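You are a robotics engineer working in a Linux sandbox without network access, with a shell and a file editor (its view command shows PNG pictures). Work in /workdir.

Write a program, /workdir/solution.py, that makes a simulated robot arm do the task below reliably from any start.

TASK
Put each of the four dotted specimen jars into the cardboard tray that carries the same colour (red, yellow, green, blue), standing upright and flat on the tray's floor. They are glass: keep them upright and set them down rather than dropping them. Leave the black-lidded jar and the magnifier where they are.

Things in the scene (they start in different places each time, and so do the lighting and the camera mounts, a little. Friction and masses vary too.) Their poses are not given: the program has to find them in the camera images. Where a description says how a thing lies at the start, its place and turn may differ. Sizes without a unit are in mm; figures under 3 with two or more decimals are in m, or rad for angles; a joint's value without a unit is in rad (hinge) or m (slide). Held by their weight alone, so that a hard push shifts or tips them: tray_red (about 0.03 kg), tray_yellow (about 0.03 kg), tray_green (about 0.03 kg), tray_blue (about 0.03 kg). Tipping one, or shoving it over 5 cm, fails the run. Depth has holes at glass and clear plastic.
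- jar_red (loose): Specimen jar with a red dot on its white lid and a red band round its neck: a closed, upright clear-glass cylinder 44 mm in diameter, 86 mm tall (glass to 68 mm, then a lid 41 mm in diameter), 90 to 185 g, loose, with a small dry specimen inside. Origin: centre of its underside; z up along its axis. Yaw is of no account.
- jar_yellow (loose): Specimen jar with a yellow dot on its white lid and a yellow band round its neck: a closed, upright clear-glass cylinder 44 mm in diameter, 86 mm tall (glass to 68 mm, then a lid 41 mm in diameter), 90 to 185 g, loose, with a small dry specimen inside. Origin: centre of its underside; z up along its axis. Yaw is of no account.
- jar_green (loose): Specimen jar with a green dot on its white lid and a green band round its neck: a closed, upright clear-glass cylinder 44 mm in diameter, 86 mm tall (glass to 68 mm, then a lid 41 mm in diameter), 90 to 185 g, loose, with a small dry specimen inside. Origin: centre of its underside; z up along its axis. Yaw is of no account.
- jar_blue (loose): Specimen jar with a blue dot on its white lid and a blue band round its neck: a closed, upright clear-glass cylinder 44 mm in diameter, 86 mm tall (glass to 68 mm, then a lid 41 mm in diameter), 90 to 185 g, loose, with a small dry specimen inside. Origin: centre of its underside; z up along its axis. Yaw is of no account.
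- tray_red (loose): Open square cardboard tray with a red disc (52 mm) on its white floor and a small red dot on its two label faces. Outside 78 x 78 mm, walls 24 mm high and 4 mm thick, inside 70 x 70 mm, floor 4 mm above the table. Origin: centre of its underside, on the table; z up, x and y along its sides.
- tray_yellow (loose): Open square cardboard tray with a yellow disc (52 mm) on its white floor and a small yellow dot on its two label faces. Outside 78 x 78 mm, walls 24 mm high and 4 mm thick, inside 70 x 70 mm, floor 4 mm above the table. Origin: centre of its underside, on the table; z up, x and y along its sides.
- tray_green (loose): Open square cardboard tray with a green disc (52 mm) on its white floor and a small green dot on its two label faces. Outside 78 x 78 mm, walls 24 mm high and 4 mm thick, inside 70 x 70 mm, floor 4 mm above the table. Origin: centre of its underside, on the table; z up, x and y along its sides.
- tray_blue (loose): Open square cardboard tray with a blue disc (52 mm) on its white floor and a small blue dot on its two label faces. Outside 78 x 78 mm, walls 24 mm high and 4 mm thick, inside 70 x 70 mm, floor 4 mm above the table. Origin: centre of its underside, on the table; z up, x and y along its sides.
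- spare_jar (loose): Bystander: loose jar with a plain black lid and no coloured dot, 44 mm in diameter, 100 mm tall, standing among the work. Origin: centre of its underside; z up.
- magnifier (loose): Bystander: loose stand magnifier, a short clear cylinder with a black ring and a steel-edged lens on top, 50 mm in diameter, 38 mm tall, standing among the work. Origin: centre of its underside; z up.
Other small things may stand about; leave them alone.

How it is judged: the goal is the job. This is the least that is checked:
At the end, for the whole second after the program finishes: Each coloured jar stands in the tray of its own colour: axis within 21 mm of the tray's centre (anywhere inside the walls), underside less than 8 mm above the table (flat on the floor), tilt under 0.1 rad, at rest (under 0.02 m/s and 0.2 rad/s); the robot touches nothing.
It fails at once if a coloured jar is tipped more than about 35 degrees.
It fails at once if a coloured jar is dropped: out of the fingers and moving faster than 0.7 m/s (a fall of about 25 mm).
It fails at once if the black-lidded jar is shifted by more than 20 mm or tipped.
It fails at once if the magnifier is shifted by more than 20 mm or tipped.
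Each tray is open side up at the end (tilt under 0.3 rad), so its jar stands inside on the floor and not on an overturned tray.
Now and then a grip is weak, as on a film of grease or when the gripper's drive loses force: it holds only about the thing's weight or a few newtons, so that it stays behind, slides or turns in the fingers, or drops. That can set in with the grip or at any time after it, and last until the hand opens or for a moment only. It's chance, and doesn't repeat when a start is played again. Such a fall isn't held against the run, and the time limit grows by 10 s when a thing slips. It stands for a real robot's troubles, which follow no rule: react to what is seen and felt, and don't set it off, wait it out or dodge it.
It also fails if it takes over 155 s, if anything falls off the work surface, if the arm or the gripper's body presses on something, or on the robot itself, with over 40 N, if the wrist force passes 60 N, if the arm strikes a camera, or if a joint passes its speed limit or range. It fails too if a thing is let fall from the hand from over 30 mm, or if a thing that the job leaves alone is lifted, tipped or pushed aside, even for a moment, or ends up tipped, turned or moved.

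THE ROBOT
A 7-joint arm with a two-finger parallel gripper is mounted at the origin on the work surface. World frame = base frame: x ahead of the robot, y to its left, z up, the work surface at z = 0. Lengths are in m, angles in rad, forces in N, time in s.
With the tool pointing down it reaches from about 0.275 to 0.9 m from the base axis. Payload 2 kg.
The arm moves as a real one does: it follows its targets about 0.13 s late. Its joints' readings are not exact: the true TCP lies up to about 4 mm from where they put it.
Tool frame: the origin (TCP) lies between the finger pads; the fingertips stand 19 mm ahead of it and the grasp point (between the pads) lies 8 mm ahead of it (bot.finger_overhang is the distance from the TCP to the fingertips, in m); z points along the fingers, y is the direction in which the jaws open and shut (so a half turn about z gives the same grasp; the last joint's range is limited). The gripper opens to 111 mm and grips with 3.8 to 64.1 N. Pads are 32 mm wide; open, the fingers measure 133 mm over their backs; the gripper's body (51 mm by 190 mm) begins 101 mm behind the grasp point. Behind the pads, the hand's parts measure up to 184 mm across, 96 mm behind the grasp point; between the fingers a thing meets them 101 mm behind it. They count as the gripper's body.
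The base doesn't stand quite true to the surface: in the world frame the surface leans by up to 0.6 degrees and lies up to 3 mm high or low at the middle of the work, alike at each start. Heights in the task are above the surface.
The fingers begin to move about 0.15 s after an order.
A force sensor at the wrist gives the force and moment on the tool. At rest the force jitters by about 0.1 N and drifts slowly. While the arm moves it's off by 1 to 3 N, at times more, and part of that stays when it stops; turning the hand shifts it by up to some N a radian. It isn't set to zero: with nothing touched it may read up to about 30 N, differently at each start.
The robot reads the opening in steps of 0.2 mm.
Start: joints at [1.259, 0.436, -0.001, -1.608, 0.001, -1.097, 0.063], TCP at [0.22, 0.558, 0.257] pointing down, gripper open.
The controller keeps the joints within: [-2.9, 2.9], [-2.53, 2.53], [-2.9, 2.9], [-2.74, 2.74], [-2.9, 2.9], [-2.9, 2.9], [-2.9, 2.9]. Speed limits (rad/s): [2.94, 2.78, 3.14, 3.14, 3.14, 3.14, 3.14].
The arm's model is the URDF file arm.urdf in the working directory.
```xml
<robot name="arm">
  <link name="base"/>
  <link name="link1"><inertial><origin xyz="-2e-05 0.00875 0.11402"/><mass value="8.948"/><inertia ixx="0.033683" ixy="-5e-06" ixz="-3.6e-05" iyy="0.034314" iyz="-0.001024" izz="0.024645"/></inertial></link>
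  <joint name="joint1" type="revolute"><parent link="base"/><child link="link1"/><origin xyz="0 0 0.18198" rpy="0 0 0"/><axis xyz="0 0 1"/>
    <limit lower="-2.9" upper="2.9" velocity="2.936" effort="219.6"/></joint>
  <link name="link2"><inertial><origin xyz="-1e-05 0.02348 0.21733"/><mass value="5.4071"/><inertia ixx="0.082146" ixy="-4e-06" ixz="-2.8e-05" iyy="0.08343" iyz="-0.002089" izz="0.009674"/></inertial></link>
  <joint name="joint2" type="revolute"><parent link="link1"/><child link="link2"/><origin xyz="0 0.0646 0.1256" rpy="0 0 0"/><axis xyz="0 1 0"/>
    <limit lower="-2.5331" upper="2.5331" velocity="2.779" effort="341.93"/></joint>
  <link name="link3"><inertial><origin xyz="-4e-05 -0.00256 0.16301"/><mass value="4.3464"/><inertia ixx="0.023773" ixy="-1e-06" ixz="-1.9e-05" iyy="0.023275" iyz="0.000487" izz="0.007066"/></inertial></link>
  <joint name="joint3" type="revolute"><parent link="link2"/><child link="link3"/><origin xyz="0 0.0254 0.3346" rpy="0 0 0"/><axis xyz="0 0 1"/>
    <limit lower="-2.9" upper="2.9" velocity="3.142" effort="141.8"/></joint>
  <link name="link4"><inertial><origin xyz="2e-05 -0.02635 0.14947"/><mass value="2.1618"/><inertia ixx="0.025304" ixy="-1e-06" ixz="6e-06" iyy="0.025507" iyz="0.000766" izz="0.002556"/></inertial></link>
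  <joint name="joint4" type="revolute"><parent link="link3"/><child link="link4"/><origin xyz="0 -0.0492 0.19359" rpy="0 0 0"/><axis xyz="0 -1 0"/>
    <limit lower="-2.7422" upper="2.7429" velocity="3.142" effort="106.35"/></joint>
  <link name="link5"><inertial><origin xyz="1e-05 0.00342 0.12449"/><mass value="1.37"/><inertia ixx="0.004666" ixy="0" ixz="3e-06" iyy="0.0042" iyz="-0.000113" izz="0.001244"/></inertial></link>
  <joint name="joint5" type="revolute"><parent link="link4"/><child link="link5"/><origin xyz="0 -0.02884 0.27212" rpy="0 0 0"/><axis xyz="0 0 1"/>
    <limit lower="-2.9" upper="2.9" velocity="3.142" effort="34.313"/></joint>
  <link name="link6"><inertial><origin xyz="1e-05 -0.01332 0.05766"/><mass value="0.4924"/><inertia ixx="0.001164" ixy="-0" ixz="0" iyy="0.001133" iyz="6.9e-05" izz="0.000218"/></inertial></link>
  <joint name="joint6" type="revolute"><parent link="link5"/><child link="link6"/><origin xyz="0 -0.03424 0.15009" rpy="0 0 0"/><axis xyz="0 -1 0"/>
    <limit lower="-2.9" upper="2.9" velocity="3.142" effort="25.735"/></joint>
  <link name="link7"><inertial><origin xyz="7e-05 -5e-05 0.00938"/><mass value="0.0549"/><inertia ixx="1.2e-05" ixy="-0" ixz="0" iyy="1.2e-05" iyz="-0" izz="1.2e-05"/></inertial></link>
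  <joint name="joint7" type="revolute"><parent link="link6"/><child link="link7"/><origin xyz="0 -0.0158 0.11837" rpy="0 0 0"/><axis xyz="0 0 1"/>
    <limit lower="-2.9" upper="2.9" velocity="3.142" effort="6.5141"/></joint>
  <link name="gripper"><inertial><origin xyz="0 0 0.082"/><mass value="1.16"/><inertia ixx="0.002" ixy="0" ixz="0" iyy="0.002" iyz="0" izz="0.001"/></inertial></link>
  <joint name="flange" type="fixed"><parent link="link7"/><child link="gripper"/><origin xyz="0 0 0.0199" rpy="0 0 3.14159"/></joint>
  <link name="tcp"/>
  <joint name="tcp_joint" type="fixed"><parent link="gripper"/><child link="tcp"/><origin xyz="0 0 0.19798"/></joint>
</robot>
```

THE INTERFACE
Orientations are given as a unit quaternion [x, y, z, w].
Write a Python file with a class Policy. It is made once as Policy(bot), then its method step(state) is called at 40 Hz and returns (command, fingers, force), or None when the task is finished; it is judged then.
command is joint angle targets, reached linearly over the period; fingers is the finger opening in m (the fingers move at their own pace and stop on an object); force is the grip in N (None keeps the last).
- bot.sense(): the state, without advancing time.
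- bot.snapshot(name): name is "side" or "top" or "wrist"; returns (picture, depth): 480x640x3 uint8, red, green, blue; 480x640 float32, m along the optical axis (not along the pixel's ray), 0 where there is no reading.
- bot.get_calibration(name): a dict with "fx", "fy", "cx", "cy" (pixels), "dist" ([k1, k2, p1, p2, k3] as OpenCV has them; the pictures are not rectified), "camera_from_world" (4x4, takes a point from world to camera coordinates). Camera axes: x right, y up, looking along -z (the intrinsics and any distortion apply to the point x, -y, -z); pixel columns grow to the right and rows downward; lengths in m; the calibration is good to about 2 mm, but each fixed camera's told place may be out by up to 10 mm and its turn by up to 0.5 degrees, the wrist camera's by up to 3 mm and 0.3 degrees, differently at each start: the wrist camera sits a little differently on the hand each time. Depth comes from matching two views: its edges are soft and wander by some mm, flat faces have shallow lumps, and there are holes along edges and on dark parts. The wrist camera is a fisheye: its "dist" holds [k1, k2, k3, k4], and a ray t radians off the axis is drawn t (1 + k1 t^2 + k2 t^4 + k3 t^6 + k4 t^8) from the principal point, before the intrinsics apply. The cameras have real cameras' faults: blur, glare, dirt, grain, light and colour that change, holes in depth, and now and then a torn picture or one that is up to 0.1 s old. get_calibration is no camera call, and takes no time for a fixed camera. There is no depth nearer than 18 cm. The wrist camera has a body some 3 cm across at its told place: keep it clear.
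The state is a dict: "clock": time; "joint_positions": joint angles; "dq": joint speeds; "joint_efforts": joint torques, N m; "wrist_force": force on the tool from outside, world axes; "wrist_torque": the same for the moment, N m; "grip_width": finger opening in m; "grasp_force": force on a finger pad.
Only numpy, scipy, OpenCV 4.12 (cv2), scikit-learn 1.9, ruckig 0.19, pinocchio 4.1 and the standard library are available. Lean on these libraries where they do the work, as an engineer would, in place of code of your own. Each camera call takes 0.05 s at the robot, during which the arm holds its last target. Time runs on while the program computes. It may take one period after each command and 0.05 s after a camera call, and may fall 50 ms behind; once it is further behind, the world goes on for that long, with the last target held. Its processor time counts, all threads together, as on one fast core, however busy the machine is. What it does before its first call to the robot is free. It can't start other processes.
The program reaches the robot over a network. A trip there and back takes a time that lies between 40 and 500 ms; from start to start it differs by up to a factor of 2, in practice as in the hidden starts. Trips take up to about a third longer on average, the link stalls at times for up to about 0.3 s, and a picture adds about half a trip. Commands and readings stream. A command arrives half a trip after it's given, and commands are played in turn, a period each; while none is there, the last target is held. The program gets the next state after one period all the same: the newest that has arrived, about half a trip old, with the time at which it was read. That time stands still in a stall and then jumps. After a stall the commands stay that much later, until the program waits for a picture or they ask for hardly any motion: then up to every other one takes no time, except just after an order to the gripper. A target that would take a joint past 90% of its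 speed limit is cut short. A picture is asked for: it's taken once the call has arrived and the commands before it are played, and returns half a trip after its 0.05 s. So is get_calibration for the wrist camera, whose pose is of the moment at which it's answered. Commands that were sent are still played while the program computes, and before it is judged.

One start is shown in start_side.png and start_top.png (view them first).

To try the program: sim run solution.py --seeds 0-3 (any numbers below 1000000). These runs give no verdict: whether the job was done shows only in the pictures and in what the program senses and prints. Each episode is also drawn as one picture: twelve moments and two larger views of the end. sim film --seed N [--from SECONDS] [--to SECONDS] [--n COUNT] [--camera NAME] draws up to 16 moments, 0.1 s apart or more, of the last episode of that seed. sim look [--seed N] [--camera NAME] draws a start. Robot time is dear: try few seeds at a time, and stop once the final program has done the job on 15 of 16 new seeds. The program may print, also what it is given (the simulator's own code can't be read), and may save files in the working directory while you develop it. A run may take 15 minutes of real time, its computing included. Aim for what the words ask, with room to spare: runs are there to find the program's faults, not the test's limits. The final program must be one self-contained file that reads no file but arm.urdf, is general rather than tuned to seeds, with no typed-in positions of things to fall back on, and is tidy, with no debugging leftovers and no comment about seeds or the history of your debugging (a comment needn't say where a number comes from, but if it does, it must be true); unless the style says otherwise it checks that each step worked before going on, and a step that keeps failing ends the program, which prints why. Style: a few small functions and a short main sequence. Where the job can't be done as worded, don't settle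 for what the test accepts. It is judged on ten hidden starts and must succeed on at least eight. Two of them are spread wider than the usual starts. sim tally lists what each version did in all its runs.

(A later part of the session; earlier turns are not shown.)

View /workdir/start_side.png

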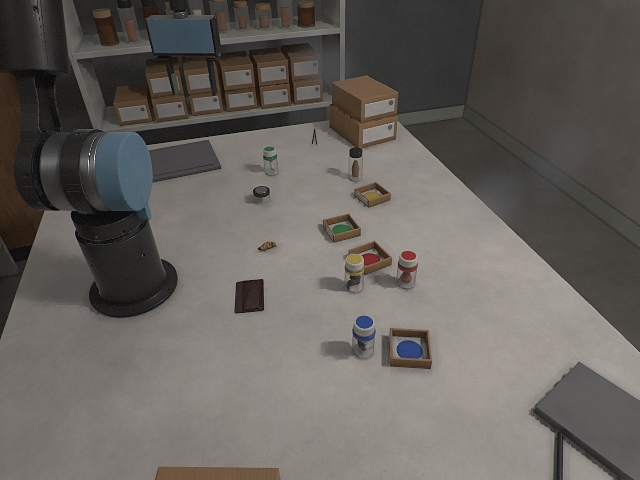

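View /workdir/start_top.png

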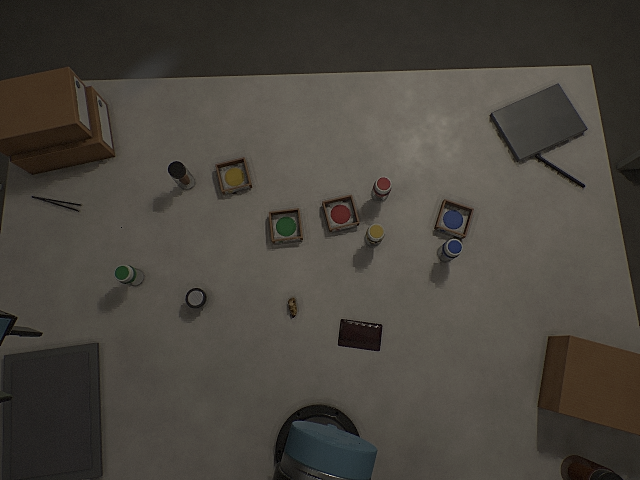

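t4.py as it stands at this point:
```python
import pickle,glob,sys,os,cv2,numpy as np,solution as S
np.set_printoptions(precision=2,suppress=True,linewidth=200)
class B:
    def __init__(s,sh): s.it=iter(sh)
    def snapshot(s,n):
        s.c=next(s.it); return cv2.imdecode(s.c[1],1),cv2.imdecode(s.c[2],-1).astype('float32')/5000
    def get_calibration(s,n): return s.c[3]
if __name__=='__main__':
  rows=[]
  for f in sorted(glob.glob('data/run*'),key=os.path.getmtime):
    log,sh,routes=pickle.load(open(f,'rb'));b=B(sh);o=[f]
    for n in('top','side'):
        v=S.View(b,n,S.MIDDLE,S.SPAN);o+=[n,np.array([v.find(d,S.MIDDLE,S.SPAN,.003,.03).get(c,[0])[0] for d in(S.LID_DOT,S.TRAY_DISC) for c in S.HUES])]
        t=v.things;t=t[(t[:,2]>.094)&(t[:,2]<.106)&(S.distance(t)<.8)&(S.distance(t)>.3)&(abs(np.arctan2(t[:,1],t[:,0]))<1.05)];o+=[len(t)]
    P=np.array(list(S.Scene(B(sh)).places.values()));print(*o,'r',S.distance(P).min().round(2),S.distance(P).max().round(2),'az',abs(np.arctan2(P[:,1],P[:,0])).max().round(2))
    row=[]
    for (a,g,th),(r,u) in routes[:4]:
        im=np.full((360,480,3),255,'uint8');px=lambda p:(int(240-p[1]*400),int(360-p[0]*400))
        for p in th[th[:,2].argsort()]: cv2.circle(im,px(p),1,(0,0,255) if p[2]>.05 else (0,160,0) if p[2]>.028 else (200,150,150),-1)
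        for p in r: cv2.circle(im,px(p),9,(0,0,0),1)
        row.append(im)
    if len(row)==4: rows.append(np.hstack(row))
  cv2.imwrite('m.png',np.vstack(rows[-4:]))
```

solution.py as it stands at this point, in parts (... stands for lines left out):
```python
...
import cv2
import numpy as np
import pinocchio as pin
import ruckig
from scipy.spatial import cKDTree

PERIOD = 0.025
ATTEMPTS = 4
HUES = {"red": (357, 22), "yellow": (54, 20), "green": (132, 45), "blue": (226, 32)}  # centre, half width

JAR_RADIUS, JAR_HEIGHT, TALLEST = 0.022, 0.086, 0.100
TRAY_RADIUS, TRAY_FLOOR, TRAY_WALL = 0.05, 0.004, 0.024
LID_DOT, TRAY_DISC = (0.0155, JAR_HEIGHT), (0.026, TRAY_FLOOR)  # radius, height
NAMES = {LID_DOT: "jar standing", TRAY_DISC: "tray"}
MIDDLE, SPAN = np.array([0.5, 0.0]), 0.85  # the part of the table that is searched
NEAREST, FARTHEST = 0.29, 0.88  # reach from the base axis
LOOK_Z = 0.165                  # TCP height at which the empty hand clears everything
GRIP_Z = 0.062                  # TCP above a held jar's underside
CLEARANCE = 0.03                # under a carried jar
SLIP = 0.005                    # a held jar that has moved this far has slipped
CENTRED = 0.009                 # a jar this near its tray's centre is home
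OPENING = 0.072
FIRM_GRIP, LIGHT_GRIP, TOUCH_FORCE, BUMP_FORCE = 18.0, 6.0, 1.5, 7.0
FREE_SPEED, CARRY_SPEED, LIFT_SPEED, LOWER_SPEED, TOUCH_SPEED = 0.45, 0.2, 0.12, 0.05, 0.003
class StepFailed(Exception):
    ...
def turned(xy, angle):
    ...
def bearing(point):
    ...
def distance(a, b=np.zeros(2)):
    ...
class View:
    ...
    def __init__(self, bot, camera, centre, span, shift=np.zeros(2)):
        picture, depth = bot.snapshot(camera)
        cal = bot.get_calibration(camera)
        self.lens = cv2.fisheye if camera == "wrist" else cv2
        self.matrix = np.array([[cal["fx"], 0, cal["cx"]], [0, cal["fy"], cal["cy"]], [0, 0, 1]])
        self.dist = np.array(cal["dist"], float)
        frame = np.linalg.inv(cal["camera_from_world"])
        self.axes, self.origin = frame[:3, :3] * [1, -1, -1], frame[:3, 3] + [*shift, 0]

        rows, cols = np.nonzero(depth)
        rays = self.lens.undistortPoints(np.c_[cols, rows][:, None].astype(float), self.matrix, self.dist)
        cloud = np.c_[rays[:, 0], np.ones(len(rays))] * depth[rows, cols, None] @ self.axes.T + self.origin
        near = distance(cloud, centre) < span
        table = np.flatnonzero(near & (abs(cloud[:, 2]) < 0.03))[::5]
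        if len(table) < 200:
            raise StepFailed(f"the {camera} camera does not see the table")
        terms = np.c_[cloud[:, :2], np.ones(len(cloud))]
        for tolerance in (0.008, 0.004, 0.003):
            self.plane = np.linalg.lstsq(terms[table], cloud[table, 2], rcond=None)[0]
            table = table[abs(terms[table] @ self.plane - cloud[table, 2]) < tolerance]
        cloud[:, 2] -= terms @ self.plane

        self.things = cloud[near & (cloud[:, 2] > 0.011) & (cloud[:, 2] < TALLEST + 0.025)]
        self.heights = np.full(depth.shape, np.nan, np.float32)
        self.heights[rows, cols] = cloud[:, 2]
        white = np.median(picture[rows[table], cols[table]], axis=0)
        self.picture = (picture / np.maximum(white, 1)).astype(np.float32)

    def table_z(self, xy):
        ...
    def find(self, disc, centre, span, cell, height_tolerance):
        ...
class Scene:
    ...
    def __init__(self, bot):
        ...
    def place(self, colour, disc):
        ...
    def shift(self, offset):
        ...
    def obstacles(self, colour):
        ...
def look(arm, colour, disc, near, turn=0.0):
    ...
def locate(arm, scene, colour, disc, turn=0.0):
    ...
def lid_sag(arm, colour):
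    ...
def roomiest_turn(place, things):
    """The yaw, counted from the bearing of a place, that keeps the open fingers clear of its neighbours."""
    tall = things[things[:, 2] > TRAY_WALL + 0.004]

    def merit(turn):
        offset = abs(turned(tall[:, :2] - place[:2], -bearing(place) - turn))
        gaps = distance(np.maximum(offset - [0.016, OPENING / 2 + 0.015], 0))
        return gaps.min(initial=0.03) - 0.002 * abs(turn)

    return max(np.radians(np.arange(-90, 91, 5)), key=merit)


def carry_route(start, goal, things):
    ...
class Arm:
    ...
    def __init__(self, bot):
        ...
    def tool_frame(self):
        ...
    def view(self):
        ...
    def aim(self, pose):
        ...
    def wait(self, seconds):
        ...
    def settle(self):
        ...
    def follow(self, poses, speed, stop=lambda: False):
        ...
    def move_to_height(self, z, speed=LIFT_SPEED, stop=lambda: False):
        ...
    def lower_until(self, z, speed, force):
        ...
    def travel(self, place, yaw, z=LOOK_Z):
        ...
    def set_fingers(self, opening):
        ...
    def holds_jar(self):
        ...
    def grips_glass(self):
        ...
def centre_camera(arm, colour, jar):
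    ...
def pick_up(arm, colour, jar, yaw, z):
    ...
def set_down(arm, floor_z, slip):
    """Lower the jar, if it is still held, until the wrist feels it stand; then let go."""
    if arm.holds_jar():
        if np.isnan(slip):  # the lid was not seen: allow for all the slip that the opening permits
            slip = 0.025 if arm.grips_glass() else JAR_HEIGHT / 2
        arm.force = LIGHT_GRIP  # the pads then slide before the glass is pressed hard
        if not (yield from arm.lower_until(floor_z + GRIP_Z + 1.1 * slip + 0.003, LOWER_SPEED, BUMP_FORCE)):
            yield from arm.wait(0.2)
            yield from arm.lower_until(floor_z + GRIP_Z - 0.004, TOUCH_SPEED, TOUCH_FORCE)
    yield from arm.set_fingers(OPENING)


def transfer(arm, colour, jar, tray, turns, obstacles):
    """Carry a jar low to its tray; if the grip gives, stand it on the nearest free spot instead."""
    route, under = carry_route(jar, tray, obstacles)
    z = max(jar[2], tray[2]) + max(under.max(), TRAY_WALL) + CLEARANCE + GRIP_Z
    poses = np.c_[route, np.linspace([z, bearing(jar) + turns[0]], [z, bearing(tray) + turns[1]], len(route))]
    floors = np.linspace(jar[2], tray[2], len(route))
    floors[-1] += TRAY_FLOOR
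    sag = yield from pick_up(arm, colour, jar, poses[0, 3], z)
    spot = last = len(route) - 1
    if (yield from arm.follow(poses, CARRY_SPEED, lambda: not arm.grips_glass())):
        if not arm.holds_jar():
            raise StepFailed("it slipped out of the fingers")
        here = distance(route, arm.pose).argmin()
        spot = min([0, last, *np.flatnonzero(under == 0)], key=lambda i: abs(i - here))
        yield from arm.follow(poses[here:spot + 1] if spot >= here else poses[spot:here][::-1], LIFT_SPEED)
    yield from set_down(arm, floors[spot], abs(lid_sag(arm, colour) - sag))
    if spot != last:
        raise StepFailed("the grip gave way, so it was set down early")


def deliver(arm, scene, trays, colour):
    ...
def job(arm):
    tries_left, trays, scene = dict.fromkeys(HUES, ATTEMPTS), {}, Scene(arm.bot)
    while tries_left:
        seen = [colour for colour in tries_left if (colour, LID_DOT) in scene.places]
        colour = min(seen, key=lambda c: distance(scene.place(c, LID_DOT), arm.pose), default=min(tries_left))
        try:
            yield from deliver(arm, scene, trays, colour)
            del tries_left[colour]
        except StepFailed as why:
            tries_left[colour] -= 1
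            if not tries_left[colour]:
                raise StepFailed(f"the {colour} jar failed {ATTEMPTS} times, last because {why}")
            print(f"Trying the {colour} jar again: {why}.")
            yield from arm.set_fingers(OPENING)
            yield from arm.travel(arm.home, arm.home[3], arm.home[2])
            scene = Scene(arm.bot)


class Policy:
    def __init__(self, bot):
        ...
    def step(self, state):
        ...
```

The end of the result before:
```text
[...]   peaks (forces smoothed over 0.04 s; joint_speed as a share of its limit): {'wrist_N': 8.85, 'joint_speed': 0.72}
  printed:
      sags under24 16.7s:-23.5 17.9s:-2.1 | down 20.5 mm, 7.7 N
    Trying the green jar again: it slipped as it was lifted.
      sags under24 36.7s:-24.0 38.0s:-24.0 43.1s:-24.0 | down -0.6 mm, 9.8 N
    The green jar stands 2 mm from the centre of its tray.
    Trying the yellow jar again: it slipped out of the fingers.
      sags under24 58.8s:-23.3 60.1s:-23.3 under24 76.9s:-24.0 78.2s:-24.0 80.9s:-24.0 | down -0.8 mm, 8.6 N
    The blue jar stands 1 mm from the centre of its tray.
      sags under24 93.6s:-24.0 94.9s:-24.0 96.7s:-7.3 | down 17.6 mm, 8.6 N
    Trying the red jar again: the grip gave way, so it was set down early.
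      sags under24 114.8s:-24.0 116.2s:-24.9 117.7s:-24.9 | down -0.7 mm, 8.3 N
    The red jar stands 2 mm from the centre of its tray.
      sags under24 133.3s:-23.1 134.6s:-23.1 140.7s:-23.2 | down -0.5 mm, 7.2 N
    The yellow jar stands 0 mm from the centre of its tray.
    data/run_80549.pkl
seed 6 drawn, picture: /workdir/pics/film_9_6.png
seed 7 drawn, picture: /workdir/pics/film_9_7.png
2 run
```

```bash
cd /workdir; sim film --seed 6 --from 57.9 --to 59.4 --n 16 --camera wrist; cp $(ls -t pics/* | head -1) m.png
```

View /workdir/m.png

View /workdir/pics/film_9_6.png

```text
picture: /workdir/pics/part_0_6.png
```

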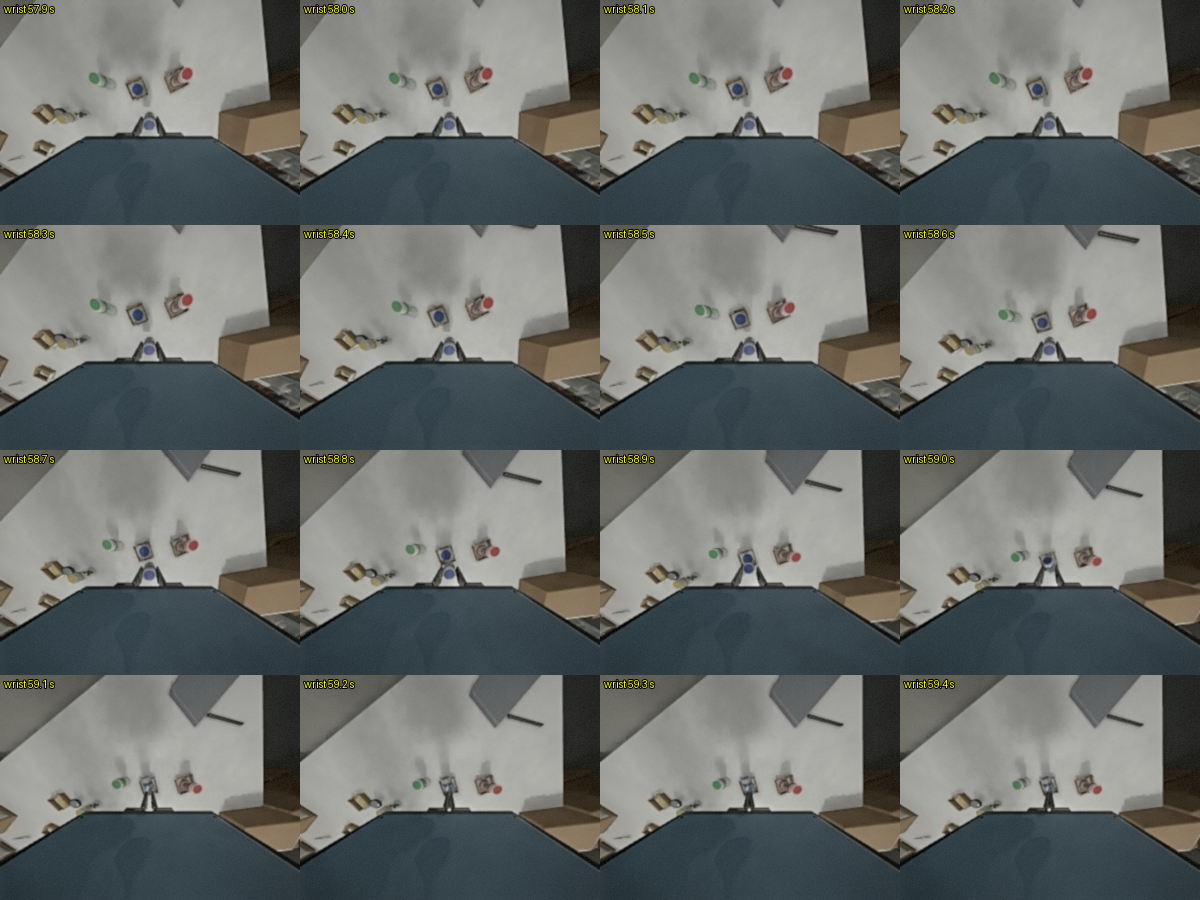

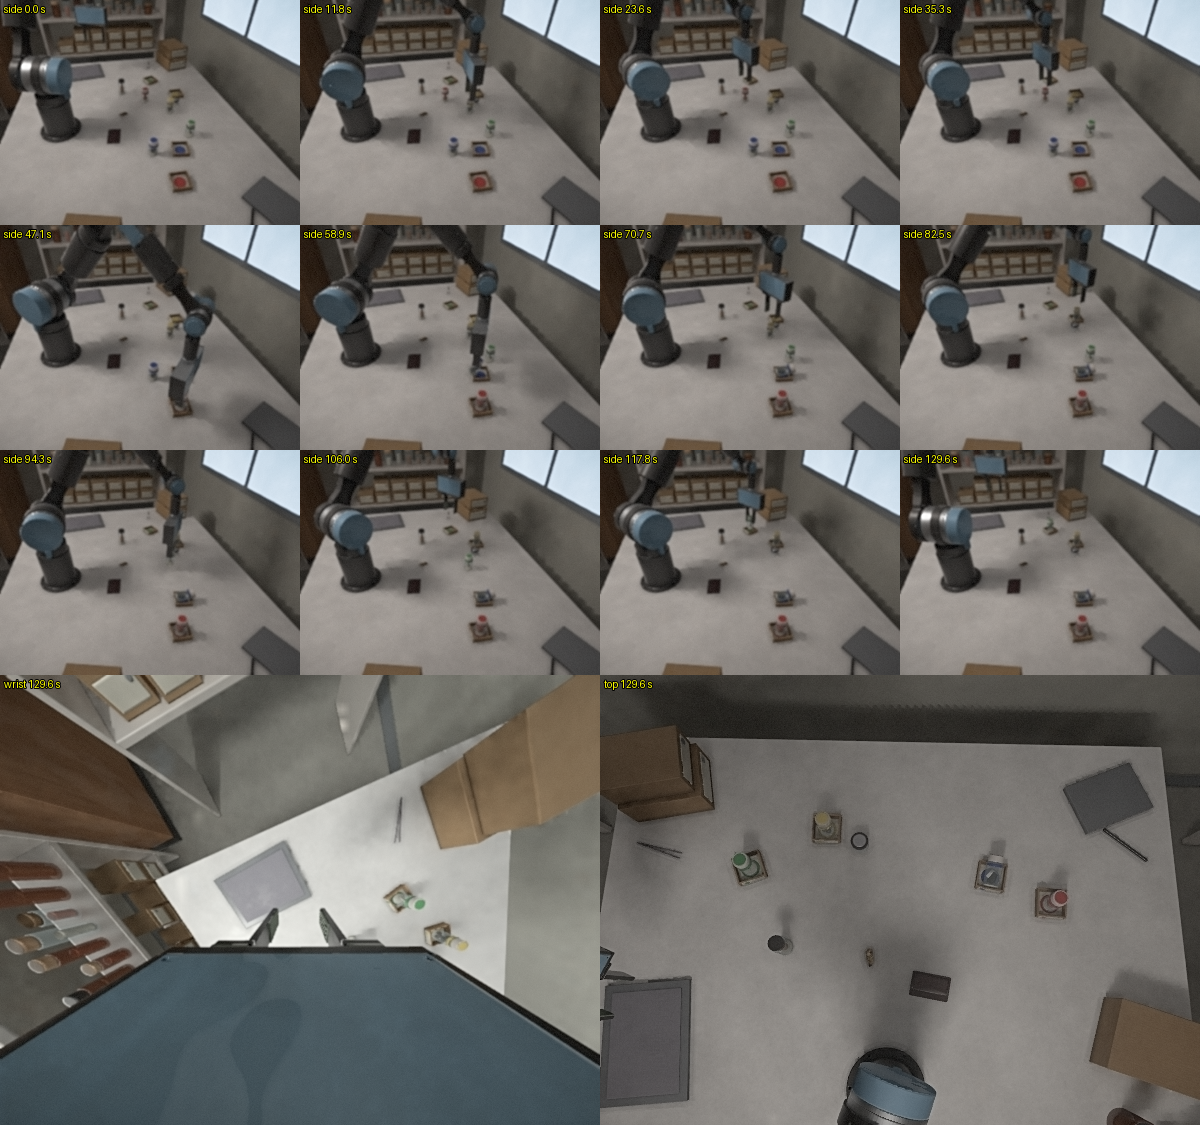

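```bash
cd /workdir; cat > edit.py <<'E'
s=open('solution.py').read()
def rep(a,b):
    global s
    assert s.count(a)==1,a
    s=s.replace(a,b)
rep('''            yield from arm.set_fingers(OPENING)
            yield from arm.travel(arm.home''','''            yield from set_down(arm, 0.0, np.nan)
            yield from arm.travel(arm.home''')
rep('''        yield from arm.follow(poses[here:spot + 1] if spot >= here else poses[spot:here][::-1], LIFT_SPEED)
''','''        if spot != here:
            poses[:, 2] += 0.015  # the jar now hangs lower
            yield from arm.move_to_height(poses[0, 2])
            yield from arm.follow(poses[here + 1:spot + 1] if spot > here else poses[spot:here][::-1], LIFT_SPEED)
''')
rep('(cloud[:, 2] < TALLEST + 0.025)]','(cloud[:, 2] < 0.19)]  # below the parked hand')
rep('JAR_RADIUS, JAR_HEIGHT, TALLEST = 0.022, 0.086, 0.100','JAR_RADIUS, JAR_HEIGHT = 0.022, 0.086')
rep('''TRAY_WALL + 0.004]
''','''TRAY_WALL + 0.004]
    half_size = np.where(tall[:, 2:] > 0.125, [0.03, 0.095], [0.016, OPENING / 2 + 0.015])  # body, fingers
''')
rep('offset - [0.016, OPENING / 2 + 0.015]','offset - half_size')
rep('keeps the open fingers clear','keeps the open hand clear')
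rep('at which the empty hand clears everything','at which the empty hand clears all the jars')
open('solution.py','w').write(s)
E
python edit.py; cat > t5.py <<'E'
from t4 import *
for f in sorted(glob.glob('data/run*'),key=os.path.getmtime):
    log,sh,routes=pickle.load(open(f,'rb'));o=[]
    for x in sh:
        if x[0]=='wrist' and abs(x[5][2]-.165)<1e-4:
            v=S.View(B([x]),'wrist',x[5],.2)
            o.append(max([m[0] for d in(S.LID_DOT,S.TRAY_DISC) for m in v.find(d,x[5],.08,.001,.015).values()],default=0))
    sc=S.Scene(B(sh));t=sc.others[sc.others[:,2]>.125]
    print(f,len(o),np.sort(o)[:6],np.unique(t[:,:2].round(1),axis=0).tolist(),t[:,2].max())
E
python t5.py; cat solution.py
```

```text
data/run_21379.pkl 28 [0.95 0.95 0.95 0.95 0.95 0.96] [[-0.1, -0.6], [-0.1, -0.1], [-0.1, -0.0], [-0.0, -0.6], [0.0, -0.1], [-0.0, -0.0], [0.1, -0.1], [0.1, -0.0], [0.7, 0.5], [0.7, 0.6], [0.7, 0.7], [0.8, 0.5], [0.8, 0.6], [0.8, 0.7], [0.9, 0.5], [0.9, 0.6], [0.9, 0.7]] 0.1899916572281865
data/run_93069.pkl 28 [0.94 0.94 0.95 0.95 0.95 0.95] [[-0.1, -0.6], [-0.1, -0.1], [-0.1, -0.0], [-0.0, -0.6], [0.0, -0.1], [0.0, -0.0], [0.1, -0.1], [0.1, -0.0], [0.7, 0.6], [0.7, 0.7], [0.8, 0.5], [0.8, 0.6], [0.8, 0.7], [0.9, 0.5], [0.9, 0.6], [0.9, 0.7]] 0.18997978246805536
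data/run_63222.pkl 28 [0.93 0.94 0.95 0.95 0.95 0.95] [[-0.1, -0.6], [-0.1, -0.1], [-0.1, -0.0], [-0.0, -0.6], [-0.0, -0.1], [0.0, -0.0], [0.1, -0.1], [0.1, -0.0], [0.7, 0.6], [0.7, 0.7], [0.8, 0.5], [0.8, 0.6], [0.8, 0.7], [0.8, 0.8], [0.9, 0.5], [0.9, 0.6], [0.9, 0.7], [0.9, 0.8]] 0.1899663655241891
data/run_72065.pkl 28 [0.91 0.91 0.94 0.94 0.94 0.94] [[-0.1, -0.1], [-0.1, -0.0], [0.0, -0.1], [0.0, -0.0], [0.1, -0.1], [0.1, -0.0], [0.7, 0.5], [0.7, 0.6], [0.7, 0.7], [0.8, 0.5], [0.8, 0.6], [0.8, 0.7], [0.8, 0.8], [0.9, 0.5], [0.9, 0.6], [0.9, 0.7], [0.9, 0.8]] 0.1899955979176478
data/run_20818.pkl 34 [0.88 0.89 0.92 0.92 0.92 0.92] [[-0.1, -0.1], [-0.1, -0.0], [0.0, -0.1], [0.0, -0.0], [0.1, -0.1], [0.1, -0.0], [0.7, 0.5], [0.7, 0.6], [0.7, 0.7], [0.8, 0.5], [0.8, 0.6], [0.8, 0.7], [0.9, 0.5], [0.9, 0.6], [0.9, 0.7], [1.2, -0.1], [1.2, 0.0], [1.2, 0.1], [1.2, 0.2], [1.2, 0.3], [1.2, 0.4], [1.3, -0.1], [1.3, -0.0], [1.3, 0.1], [1.3, 0.2], [1.3, 0.3], [1.3, 0.4]] 0.18997826388975425
data/run_80549.pkl 40 [0.92 0.93 0.94 0.94 0.94 0.94] [[-0.1, -0.1], [-0.1, -0.0], [0.0, -0.1], [-0.0, -0.0], [0.1, -0.1], [0.1, -0.0], [0.7, 0.5], [0.7, 0.6], [0.7, 0.7], [0.8, 0.5], [0.8, 0.6], [0.8, 0.7], [0.8, 0.8], [0.9, 0.5], [0.9, 0.6], [0.9, 0.7], [0.9, 0.8]] 0.18999521383815443
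"""Put four specimen jars into the trays of their colours.

The fixed cameras give a rough map, the wrist camera gives exact places, and the
wrist force tells when a jar stands. Every action is a generator that yields once
per control period. A pose is (x, y, z, yaw) of the TCP with the tool pointing down.
"""
import cv2
import numpy as np
import pinocchio as pin
import ruckig
from scipy.spatial import cKDTree

PERIOD = 0.025
ATTEMPTS = 4
HUES = {"red": (357, 22), "yellow": (54, 20), "green": (132, 45), "blue": (226, 32)}  # centre, half width

JAR_RADIUS, JAR_HEIGHT = 0.022, 0.086
TRAY_RADIUS, TRAY_FLOOR, TRAY_WALL = 0.05, 0.004, 0.024
LID_DOT, TRAY_DISC = (0.0155, JAR_HEIGHT), (0.026, TRAY_FLOOR)  # radius, height
NAMES = {LID_DOT: "jar standing", TRAY_DISC: "tray"}
MIDDLE, SPAN = np.array([0.5, 0.0]), 0.85  # the part of the table that is searched
NEAREST, FARTHEST = 0.29, 0.88  # reach from the base axis
LOOK_Z = 0.165                  # TCP height at which the empty hand clears all the jars
GRIP_Z = 0.062                  # TCP above a held jar's underside
CLEARANCE = 0.03                # under a carried jar
SLIP = 0.005                    # a held jar that has moved this far has slipped
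CENTRED = 0.009                 # a jar this near its tray's centre is home
OPENING = 0.072
FIRM_GRIP, LIGHT_GRIP, TOUCH_FORCE, BUMP_FORCE = 18.0, 6.0, 1.5, 7.0
FREE_SPEED, CARRY_SPEED, LIFT_SPEED, LOWER_SPEED, TOUCH_SPEED = 0.45, 0.2, 0.12, 0.05, 0.003


class StepFailed(Exception):
    """A step did not have the result it should have."""


def turned(xy, angle):
    c, s = np.cos(angle), np.sin(angle)
    return xy @ np.array([[c, s], [-s, c]])


def bearing(point):
    return np.arctan2(point[1], point[0])


def distance(a, b=np.zeros(2)):
    """Horizontal distance, by default from the base axis."""
    return np.linalg.norm(a[..., :2] - b[..., :2], axis=-1)


# ---------------------------------------------------------------- seeing

class View:
    """One picture, with the table's plane and the points (x, y, height) that stand on it."""

    def __init__(self, bot, camera, centre, span, shift=np.zeros(2)):
        picture, depth = bot.snapshot(camera)
        cal = bot.get_calibration(camera)
        self.lens = cv2.fisheye if camera == "wrist" else cv2
        self.matrix = np.array([[cal["fx"], 0, cal["cx"]], [0, cal["fy"], cal["cy"]], [0, 0, 1]])
        self.dist = np.array(cal["dist"], float)
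        frame = np.linalg.inv(cal["camera_from_world"])
        self.axes, self.origin = frame[:3, :3] * [1, -1, -1], frame[:3, 3] + [*shift, 0]

        rows, cols = np.nonzero(depth)
        rays = self.lens.undistortPoints(np.c_[cols, rows][:, None].astype(float), self.matrix, self.dist)
        cloud = np.c_[rays[:, 0], np.ones(len(rays))] * depth[rows, cols, None] @ self.axes.T + self.origin
        near = distance(cloud, centre) < span
        table = np.flatnonzero(near & (abs(cloud[:, 2]) < 0.03))[::5]
        if len(table) < 200:
            raise StepFailed(f"the {camera} camera does not see the table")
        terms = np.c_[cloud[:, :2], np.ones(len(cloud))]
        for tolerance in (0.008, 0.004, 0.003):
            self.plane = np.linalg.lstsq(terms[table], cloud[table, 2], rcond=None)[0]
            table = table[abs(terms[table] @ self.plane - cloud[table, 2]) < tolerance]
        cloud[:, 2] -= terms @ self.plane

        self.things = cloud[near & (cloud[:, 2] > 0.011) & (cloud[:, 2] < 0.19)]  # below the parked hand
        self.heights = np.full(depth.shape, np.nan, np.float32)
        self.heights[rows, cols] = cloud[:, 2]
        white = np.median(picture[rows[table], cols[table]], axis=0)
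        self.picture = (picture / np.maximum(white, 1)).astype(np.float32)

    def table_z(self, xy):
        return xy @ self.plane[:2] + self.plane[2]

    def find(self, disc, centre, span, cell, height_tolerance):
        """Match level discs of one radius and height; return {colour: (score, (x, y, table z))}."""
        radius, height = disc
        steps = np.arange(-span, span, cell)
        grid = np.dstack(np.meshgrid(steps, steps)) + centre[:2]
        table = np.dstack([grid, self.table_z(grid)])
        local = (table.reshape(-1, 1, 3) + [0, 0, height] - self.origin) @ self.axes
        pixels = self.lens.projectPoints(local, np.zeros(3), np.zeros(3), self.matrix, self.dist)[0]
        pixels = pixels.reshape(grid.shape).astype(np.float32)
        plan = cv2.remap(self.picture, pixels, None, cv2.INTER_LINEAR)
        hue, saturation, _ = cv2.split(cv2.cvtColor(plan + 0.1, cv2.COLOR_RGB2HSV))
        off_level = abs(cv2.remap(self.heights, pixels, None, cv2.INTER_NEAREST) - height) > height_tolerance

        half = round(1.3 * radius / cell)
        spokes = np.hypot(*np.mgrid[-half:half + 1, -half:half + 1])
        shape = np.clip(radius / cell + 0.5 - spokes, 0, 1).astype(np.float32)
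        found = {}
        for colour, (middle, width) in HUES.items():
            tint = saturation * np.clip(1 - (((hue - middle + 180) % 360 - 180) / width) ** 2, 0, 1)
            score = np.pad(cv2.matchTemplate(tint, shape, cv2.TM_CCOEFF_NORMED), half)
            score[off_level | (cv2.filter2D(tint, -1, shape / shape.sum()) < 0.05)] = 0
            best = np.unravel_index(score.argmax(), score.shape)
            if score[best] > 0.7:
                found[colour] = score[best], table[best].copy()
        return found


class Scene:
    """A rough map from the fixed cameras: places by (colour, disc), and points on all else."""

    def __init__(self, bot):
        self.places, self.others, scores = {}, np.empty((0, 3)), {}
        for camera in ("top", "side"):
            view = View(bot, camera, MIDDLE, SPAN)
            found = {(colour, disc): match for disc in (LID_DOT, TRAY_DISC)
                     for colour, match in view.find(disc, MIDDLE, SPAN, 0.003, 0.03).items()}
            offsets = [self.places[key] - found[key][1] for key in found if key in self.places]
            offset = np.median(offsets or [np.zeros(3)], axis=0) * [1, 1, 0]
            for key, (score, place) in found.items():
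                if score > scores.get(key, 0):
                    scores[key], self.places[key] = score, place + offset
            solid = cKDTree(view.things).query_ball_point(view.things, 0.008, return_length=True) >= 6
            self.others = np.vstack([self.others, view.things[solid] + offset])
        for (_, disc), place in self.places.items():
            if disc == LID_DOT:
                self.others = self.others[distance(self.others, place) > 2 * JAR_RADIUS]

    def place(self, colour, disc):
        if (colour, disc) not in self.places:
            raise StepFailed(f"the fixed cameras see no {colour} {NAMES[disc]}")
        return self.places[colour, disc]

    def shift(self, offset):
        for points in (self.others, *self.places.values()):
            points[..., :2] += offset[:2]

    def obstacles(self, colour):
        """Points (x, y, height) on everything but the jar of this colour."""
        angles = np.radians(np.arange(0, 360, 15))
        ring = np.c_[np.cos(angles), np.sin(angles), np.ones(len(angles))]
        sizes = {LID_DOT: [JAR_RADIUS, JAR_RADIUS, JAR_HEIGHT], TRAY_DISC: [TRAY_RADIUS, TRAY_RADIUS, TRAY_WALL]}
        return np.vstack([self.others] + [ring * sizes[key[1]] + place * [1, 1, 0]
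                                          for key, place in self.places.items() if key != (colour, LID_DOT)])


def look(arm, colour, disc, near, turn=0.0):
    """Hover over a disc and return its place once two wrist pictures agree on it."""
    yield from arm.travel(near, bearing(near) + turn)
    last = None
    for _ in range(5):
        found = arm.view().find(disc, near, 0.08, 0.001, 0.015)
        if colour in found:
            place = found[colour][1]
            if last is not None and distance(place, last) < 0.002:
                return (place + last) / 2
            last = place
        yield
    raise StepFailed(f"the wrist camera sees no {colour} {NAMES[disc]}")


def locate(arm, scene, colour, disc, turn=0.0):
    """Return the exact place of a jar or tray, and line the map up with it."""
    rough = scene.place(colour, disc)
    try:
        place = yield from look(arm, colour, disc, rough, turn)
    except StepFailed:  # glare, shadows and neighbours fall differently from another side
        place = yield from look(arm, colour, disc, rough, turn - np.copysign(np.pi / 2, turn))
    scene.shift(place - rough)
    return place


def lid_sag(arm, colour):
    """How far below the TCP the line of sight to the held jar's lid passes the tool's axis."""
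    for _ in range(2):
        view = arm.view()
        matches = []
        for height in arm.pose[2] - view.table_z(arm.pose[:2]) + JAR_HEIGHT - GRIP_Z - np.array([0, 0.015, 0.03]):
            found = view.find((LID_DOT[0], height), arm.pose, 0.04, 0.0005, np.inf)
            if colour in found:
                matches.append((found[colour][0], *(found[colour][1] + [0, 0, height])))
        if matches:
            sight, to_tcp = max(matches)[1:] - view.origin, arm.pose[:3] - view.origin
            return to_tcp[2] - sight[2] * distance(to_tcp) / distance(sight)
    return np.nan


# ---------------------------------------------------------------- planning

def roomiest_turn(place, things):
    """The yaw, counted from the bearing of a place, that keeps the open hand clear of its neighbours."""
    tall = things[things[:, 2] > TRAY_WALL + 0.004]
    half_size = np.where(tall[:, 2:] > 0.125, [0.03, 0.095], [0.016, OPENING / 2 + 0.015])  # body, fingers

    def merit(turn):
        offset = abs(turned(tall[:, :2] - place[:2], -bearing(place) - turn))
        gaps = distance(np.maximum(offset - half_size, 0))
        return gaps.min(initial=0.03) - 0.002 * abs(turn)

    return max(np.radians(np.arange(-90, 91, 5)), key=merit)


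def carry_route(start, goal, things):
    """A curve round what stands in the way, and the height of what each of its points still passes over."""
    cells = np.unique(np.round(things / 0.008), axis=0) * 0.008
    t = np.linspace(0, 1, 60)[:, None]
    along = goal[:2] - start[:2]
    aside = turned(along / np.linalg.norm(along), np.pi / 2)
    bends = np.linspace(-0.4, 0.4, 21)
    routes = np.array([start[:2] + t * along + 3 * t * (1 - t) * (a * (1 - t) + b * t) * aside
                       for a in bends for b in bends])
    under, beside = np.zeros((2, *routes.shape[:2]))
    for level in np.unique(cells[:, 2]):
        gaps = cKDTree(cells[cells[:, 2] == level, :2]).query(routes, distance_upper_bound=0.07)[0]
        berth = 0.055 if level > JAR_HEIGHT + 0.005 else 0.042  # the tallest things reach up to the fingers
        under[gaps < berth] = beside[np.isfinite(gaps)] = level
    out_of_reach = (distance(routes) < NEAREST + 0.03) | (distance(routes) > FARTHEST - 0.05)
    toll = 1 + 4 * (under > 0) + 30 * beside + 1000 * out_of_reach
    cost = (distance(routes[:, 1:], routes[:, :-1]) * toll[:, 1:]).sum(1) + 5 * under.max(1)
    return routes[cost.argmin()], under[cost.argmin()]


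# ---------------------------------------------------------------- moving

class Arm:
    """The arm's targets and latest state, and the moves that change them."""

    def __init__(self, bot):
        self.model = pin.buildModelFromUrdf("arm.urdf")
        self.data, self.tcp = self.model.createData(), self.model.getFrameId("tcp")
        self.bot, self.state = bot, bot.sense()
        self.joints = np.array(self.state["joint_positions"])
        self.fingers, self.force, self.camera_shift = OPENING, LIGHT_GRIP, np.zeros(2)
        tool = self.tool_frame()
        self.pose = self.home = np.array([*tool.translation, bearing(tool.rotation[:, 0])])

    def tool_frame(self):
        pin.framesForwardKinematics(self.model, self.data, self.joints)
        return self.data.oMf[self.tcp].copy()

    def view(self):
        return View(self.bot, "wrist", self.pose, 0.2, turned(self.camera_shift, self.pose[3]))

    def aim(self, pose):
        """Set the joint targets for a pose near the last one; joint 3 stays as it is."""
        self.pose, free = pose, [0, 1, 3, 4, 5, 6]
        rotation = pin.rpy.rpyToMatrix(np.pi, 0, pose[3])
        for _ in range(3):
            tool = self.tool_frame()
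            error = np.r_[pose[:3] - tool.translation, pin.log3(rotation @ tool.rotation.T)]
            jac = pin.computeFrameJacobian(self.model, self.data, self.joints, self.tcp, pin.LOCAL_WORLD_ALIGNED)[:, free]
            self.joints[free] += np.linalg.solve(jac.T @ jac + 1e-4 * np.eye(6), jac.T @ error)

    def wait(self, seconds):
        end = self.state["clock"] + seconds
        while self.state["clock"] < end:
            yield

    def settle(self):
        end = self.state["clock"] + 1.5
        while self.state["clock"] < end and (abs(self.state["dq"]).max() > 0.01
                                             or abs(self.state["joint_positions"] - self.joints).max() > 0.005):
            yield

    def follow(self, poses, speed, stop=lambda: False):
        """Move smoothly through the poses and come to rest; return whether stop() cut it short."""
        poses = np.vstack([self.pose, poses])
        marks = np.r_[0, np.cumsum(np.linalg.norm(np.diff(poses, axis=0) * [1, 1, 1, 0.2], axis=1) + 1e-6)]
        timer, now, after = ruckig.Ruckig(1, PERIOD), ruckig.InputParameter(1), ruckig.OutputParameter(1)
        now.target_position = [marks[-1]]
        now.max_velocity, now.max_acceleration, now.max_jerk = [speed], [0.3 + 1.5 * speed], [5.0]
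        result, stopped = ruckig.Result.Working, False
        while result == ruckig.Result.Working:
            if not stopped and stop():
                now.control_interface, stopped = ruckig.ControlInterface.Velocity, True
            result = timer.update(now, after)
            after.pass_to_input(now)
            self.aim(np.array([np.interp(after.new_position[0], marks, column) for column in poses.T]))
            yield
        yield from self.settle()
        return stopped

    def move_to_height(self, z, speed=LIFT_SPEED, stop=lambda: False):
        return (yield from self.follow([*self.pose[:2], z, self.pose[3]], speed, stop))

    def lower_until(self, z, speed, force):
        """Go down to z at most; return whether something pushed back with this force first."""
        rest = self.state["wrist_force"][2]
        return (yield from self.move_to_height(min(z, self.pose[2]), speed,
                                               lambda: self.state["wrist_force"][2] > rest + force))

    def travel(self, place, yaw, z=LOOK_Z):
        """Rise, then swing the empty hand round the base to a place."""
        if self.pose[2] < LOOK_Z - 0.001:
            yield from self.move_to_height(LOOK_Z, CARRY_SPEED)
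        reach, angle, zs, yaws = np.linspace([distance(self.pose), bearing(self.pose), *self.pose[2:]],
                                             [distance(place), bearing(place), z, yaw], 100).T
        yield from self.follow(np.c_[reach * np.cos(angle), reach * np.sin(angle), zs, yaws], FREE_SPEED)
        yield from self.wait(0.1)

    def set_fingers(self, opening):
        self.fingers, width = opening, np.inf
        yield from self.wait(0.35)
        while abs(self.state["grip_width"] - width) > 0.0003:
            width = self.state["grip_width"]
            yield from self.wait(0.15)

    def holds_jar(self):
        return self.fingers == 0 and self.state["grip_width"] > JAR_RADIUS

    def grips_glass(self):
        """Whether the pads still press on the glass, which is wider than the lid."""
        return abs(self.state["grip_width"] - 2 * JAR_RADIUS) < 0.002 and self.state["grasp_force"] > LIGHT_GRIP / 2


# ---------------------------------------------------------------- the job

def centre_camera(arm, colour, jar):
    """Find the wrist camera's sideways error from two looks at a lid, half a turn apart."""
    left = yield from look(arm, colour, LID_DOT, jar, np.pi / 2)
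    right = yield from look(arm, colour, LID_DOT, jar, -np.pi / 2)
    arm.camera_shift += turned((left - right)[:2] / 2, -arm.pose[3])


def pick_up(arm, colour, jar, yaw, z):
    """Grip a jar by its glass and lift it to TCP height z; return its lid's sag as gripped."""
    yield from arm.travel(jar, yaw)
    if (yield from arm.lower_until(jar[2] + GRIP_Z, LIFT_SPEED, BUMP_FORCE)):
        raise StepFailed("the fingers met something on the way down")
    arm.force = LIGHT_GRIP
    yield from arm.set_fingers(0.0)
    if not arm.holds_jar():
        raise StepFailed("the fingers closed on nothing")
    arm.force = FIRM_GRIP
    yield from arm.wait(0.2)
    sag = lid_sag(arm, colour)
    yield from arm.move_to_height(z, stop=lambda: not arm.grips_glass())
    slip = abs(lid_sag(arm, colour) - sag)
    if slip > SLIP or not arm.grips_glass():
        yield from set_down(arm, jar[2], slip)
        raise StepFailed("it slipped as it was lifted")
    return sag


def set_down(arm, floor_z, slip):
    """Lower the jar, if it is still held, until the wrist feels it stand; then let go."""
    if arm.holds_jar():
        if np.isnan(slip):  # the lid was not seen: allow for all the slip that the opening permits
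            slip = 0.025 if arm.grips_glass() else JAR_HEIGHT / 2
        arm.force = LIGHT_GRIP  # the pads then slide before the glass is pressed hard
        if not (yield from arm.lower_until(floor_z + GRIP_Z + 1.1 * slip + 0.003, LOWER_SPEED, BUMP_FORCE)):
            yield from arm.wait(0.2)
            yield from arm.lower_until(floor_z + GRIP_Z - 0.004, TOUCH_SPEED, TOUCH_FORCE)
    yield from arm.set_fingers(OPENING)


def transfer(arm, colour, jar, tray, turns, obstacles):
    """Carry a jar low to its tray; if the grip gives, stand it on the nearest free spot instead."""
    route, under = carry_route(jar, tray, obstacles)
    z = max(jar[2], tray[2]) + max(under.max(), TRAY_WALL) + CLEARANCE + GRIP_Z
    poses = np.c_[route, np.linspace([z, bearing(jar) + turns[0]], [z, bearing(tray) + turns[1]], len(route))]
    floors = np.linspace(jar[2], tray[2], len(route))
    floors[-1] += TRAY_FLOOR
    sag = yield from pick_up(arm, colour, jar, poses[0, 3], z)
    spot = last = len(route) - 1
    if (yield from arm.follow(poses, CARRY_SPEED, lambda: not arm.grips_glass())):
        if not arm.holds_jar():
            raise StepFailed("it slipped out of the fingers")
        here = distance(route, arm.pose).argmin()
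        spot = min([0, last, *np.flatnonzero(under == 0)], key=lambda i: abs(i - here))
        if spot != here:
            poses[:, 2] += 0.015  # the jar now hangs lower
            yield from arm.move_to_height(poses[0, 2])
            yield from arm.follow(poses[here + 1:spot + 1] if spot > here else poses[spot:here][::-1], LIFT_SPEED)
    yield from set_down(arm, floors[spot], abs(lid_sag(arm, colour) - sag))
    if spot != last:
        raise StepFailed("the grip gave way, so it was set down early")


def deliver(arm, scene, trays, colour):
    """Bring one jar home and see it stand there. trays keeps the places of the trays seen closely."""
    rough = scene.place(colour, LID_DOT)
    if not trays:
        yield from centre_camera(arm, colour, rough)
    if colour not in trays or distance(rough, trays[colour]) > TRAY_RADIUS + JAR_RADIUS:  # else it hides the disc
        trays[colour] = yield from locate(arm, scene, colour, TRAY_DISC)
    tray = trays[colour]
    turns = [roomiest_turn(place, scene.obstacles(colour)) for place in (scene.place(colour, LID_DOT), tray)]
    jar = yield from locate(arm, scene, colour, LID_DOT, turns[0])
    if distance(jar, tray) > CENTRED:
        yield from transfer(arm, colour, jar, tray, turns, scene.obstacles(colour))
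        jar = yield from look(arm, colour, LID_DOT, tray, turns[1])
    if distance(jar, tray) > CENTRED:
        raise StepFailed("it does not stand in the middle of its tray")
    scene.places[colour, LID_DOT] = jar
    print(f"The {colour} jar stands {1000 * distance(jar, tray):.0f} mm from the centre of its tray.")


def job(arm):
    tries_left, trays, scene = dict.fromkeys(HUES, ATTEMPTS), {}, Scene(arm.bot)
    while tries_left:
        seen = [colour for colour in tries_left if (colour, LID_DOT) in scene.places]
        colour = min(seen, key=lambda c: distance(scene.place(c, LID_DOT), arm.pose), default=min(tries_left))
        try:
            yield from deliver(arm, scene, trays, colour)
            del tries_left[colour]
        except StepFailed as why:
            tries_left[colour] -= 1
            if not tries_left[colour]:
                raise StepFailed(f"the {colour} jar failed {ATTEMPTS} times, last because {why}")
            print(f"Trying the {colour} jar again: {why}.")
            yield from set_down(arm, 0.0, np.nan)
            yield from arm.travel(arm.home, arm.home[3], arm.home[2])
            scene = Scene(arm.bot)


class Policy:
    def __init__(self, bot):
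        cv2.setNumThreads(1)
        self.arm = Arm(bot)
        self.job = job(self.arm)

    def step(self, state):
        self.arm.state = state
        try:
            next(self.job)
        except StopIteration:
            return None
        except StepFailed as why:
            print(f"Stopped: {why}")
            return None
        return self.arm.joints.copy(), self.arm.fingers, self.arm.force
```

```bash
cd /workdir; cat > edit.py <<'E'
s=open('solution.py').read()
def rep(a,b):
    global s
    assert s.count(a)==1,a
    s=s.replace(a,b)
rep('''0.003, 0.03).items()}''','''0.003, 0.03).items()
                     if NEAREST < distance(match[1]) < FARTHEST}''')
rep('= 0.29, 0.88  #','= 0.275, 0.9  #')
rep('NEAREST + 0.03','NEAREST + 0.045');rep('FARTHEST - 0.05','FARTHEST - 0.1')
rep('A curve round what stands in the way, and the height of what each of its points still passes over.','A curve round what is in the way, the height it must clear, and where a jar could be left on it.')
rep('''    return routes[cost.argmin()], under[cost.argmin()]''','''    best = cost.argmin()
    free = np.flatnonzero((under[best] == 0) & (beside[best] < TRAY_WALL + 0.004))
    return routes[best], max(under[best].max(), TRAY_WALL), free''')
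rep('route, under = carry','route, hurdle, free = carry')
rep('max(under.max(), TRAY_WALL) + CLEAR','hurdle + CLEAR')
rep('*np.flatnonzero(under == 0)]','*free]')
rep('1000 * out_of_reach','50 * out_of_reach')
rep('''self.tcp, pin.LOCAL_WORLD_ALIGNED)[:, free]
''','''self.tcp,
                                           pin.LOCAL_WORLD_ALIGNED)[:, free]
''')
open('solution.py','w').write(s)
E
python edit.py; sim run solution.py --seeds 100-105
```

```text
seed 100: ran (106.21 s, 4.24 s of it while the program computed)
  peaks (forces smoothed over 0.04 s; joint_speed as a share of its limit): {'wrist_N': 12.3, 'joint_speed': 0.72}
  printed:
    The green jar stands 1 mm from the centre of its tray.
    The red jar stands 1 mm from the centre of its tray.
    Trying the yellow jar again: it slipped as it was lifted.
    The yellow jar stands 2 mm from the centre of its tray.
    The blue jar stands 2 mm from the centre of its tray.
seed 101: ran (90.38 s, 4.59 s of it while the program computed)
  peaks (forces smoothed over 0.04 s; joint_speed as a share of its limit): {'wrist_N': 8.1, 'joint_speed': 0.72}
  printed:
    The yellow jar stands 1 mm from the centre of its tray.
    The red jar stands 1 mm from the centre of its tray.
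    The blue jar stands 1 mm from the centre of its tray.
    Trying the green jar again: it slipped as it was lifted.
    The green jar stands 1 mm from the centre of its tray.
seed 102: ran (85.58 s, 2.87 s of it while the program computed)
  peaks (forces smoothed over 0.04 s; joint_speed as a share of its limit): {'wrist_N': 12.74, 'joint_speed': 0.72}
  printed:
    The red jar stands 2 mm from the centre of its tray.
    The green jar stands 1 mm from the centre of its tray.
    The blue jar stands 1 mm from the centre of its tray.
    The yellow jar stands 1 mm from the centre of its tray.
seed 103: ran (104.25 s, 4.38 s of it while the program computed)
  peaks (forces smoothed over 0.04 s; joint_speed as a share of its limit): {'wrist_N': 9.11, 'joint_speed': 0.72}
  printed:
    Trying the green jar again: it slipped as it was lifted.
    The green jar stands 3 mm from the centre of its tray.
    The red jar stands 0 mm from the centre of its tray.
    The yellow jar stands 2 mm from the centre of its tray.
    The blue jar stands 1 mm from the centre of its tray.
seed 104: ran (78.05 s, 3.02 s of it while the program computed)
  peaks (forces smoothed over 0.04 s; joint_speed as a share of its limit): {'wrist_N': 12.11, 'joint_speed': 0.72}
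  printed:
    The yellow jar stands 1 mm from the centre of its tray.
    The red jar stands 1 mm from the centre of its tray.
    The blue jar stands 1 mm from the centre of its tray.
    The green jar stands 1 mm from the centre of its tray.
seed 105: ran (85.18 s, 2.77 s of it while the program computed)
  peaks (forces smoothed over 0.04 s; joint_speed as a share of its limit): {'wrist_N': 10.84, 'joint_speed': 0.72}
  printed:
    The red jar stands 0 mm from the centre of its tray.
    The green jar stands 1 mm from the centre of its tray.
    The blue jar stands 1 mm from the centre of its tray.
    The yellow jar stands 1 mm from the centre of its tray.
seed 100 drawn, picture: /workdir/pics/film_15_100.png
seed 101 drawn, picture: /workdir/pics/film_15_101.png
seed 102 drawn, picture: /workdir/pics/film_15_102.png
seed 103 drawn, picture: /workdir/pics/film_15_103.png
seed 104 drawn, picture: /workdir/pics/film_15_104.png
seed 105 drawn, picture: /workdir/pics/film_15_105.png
6 run
```

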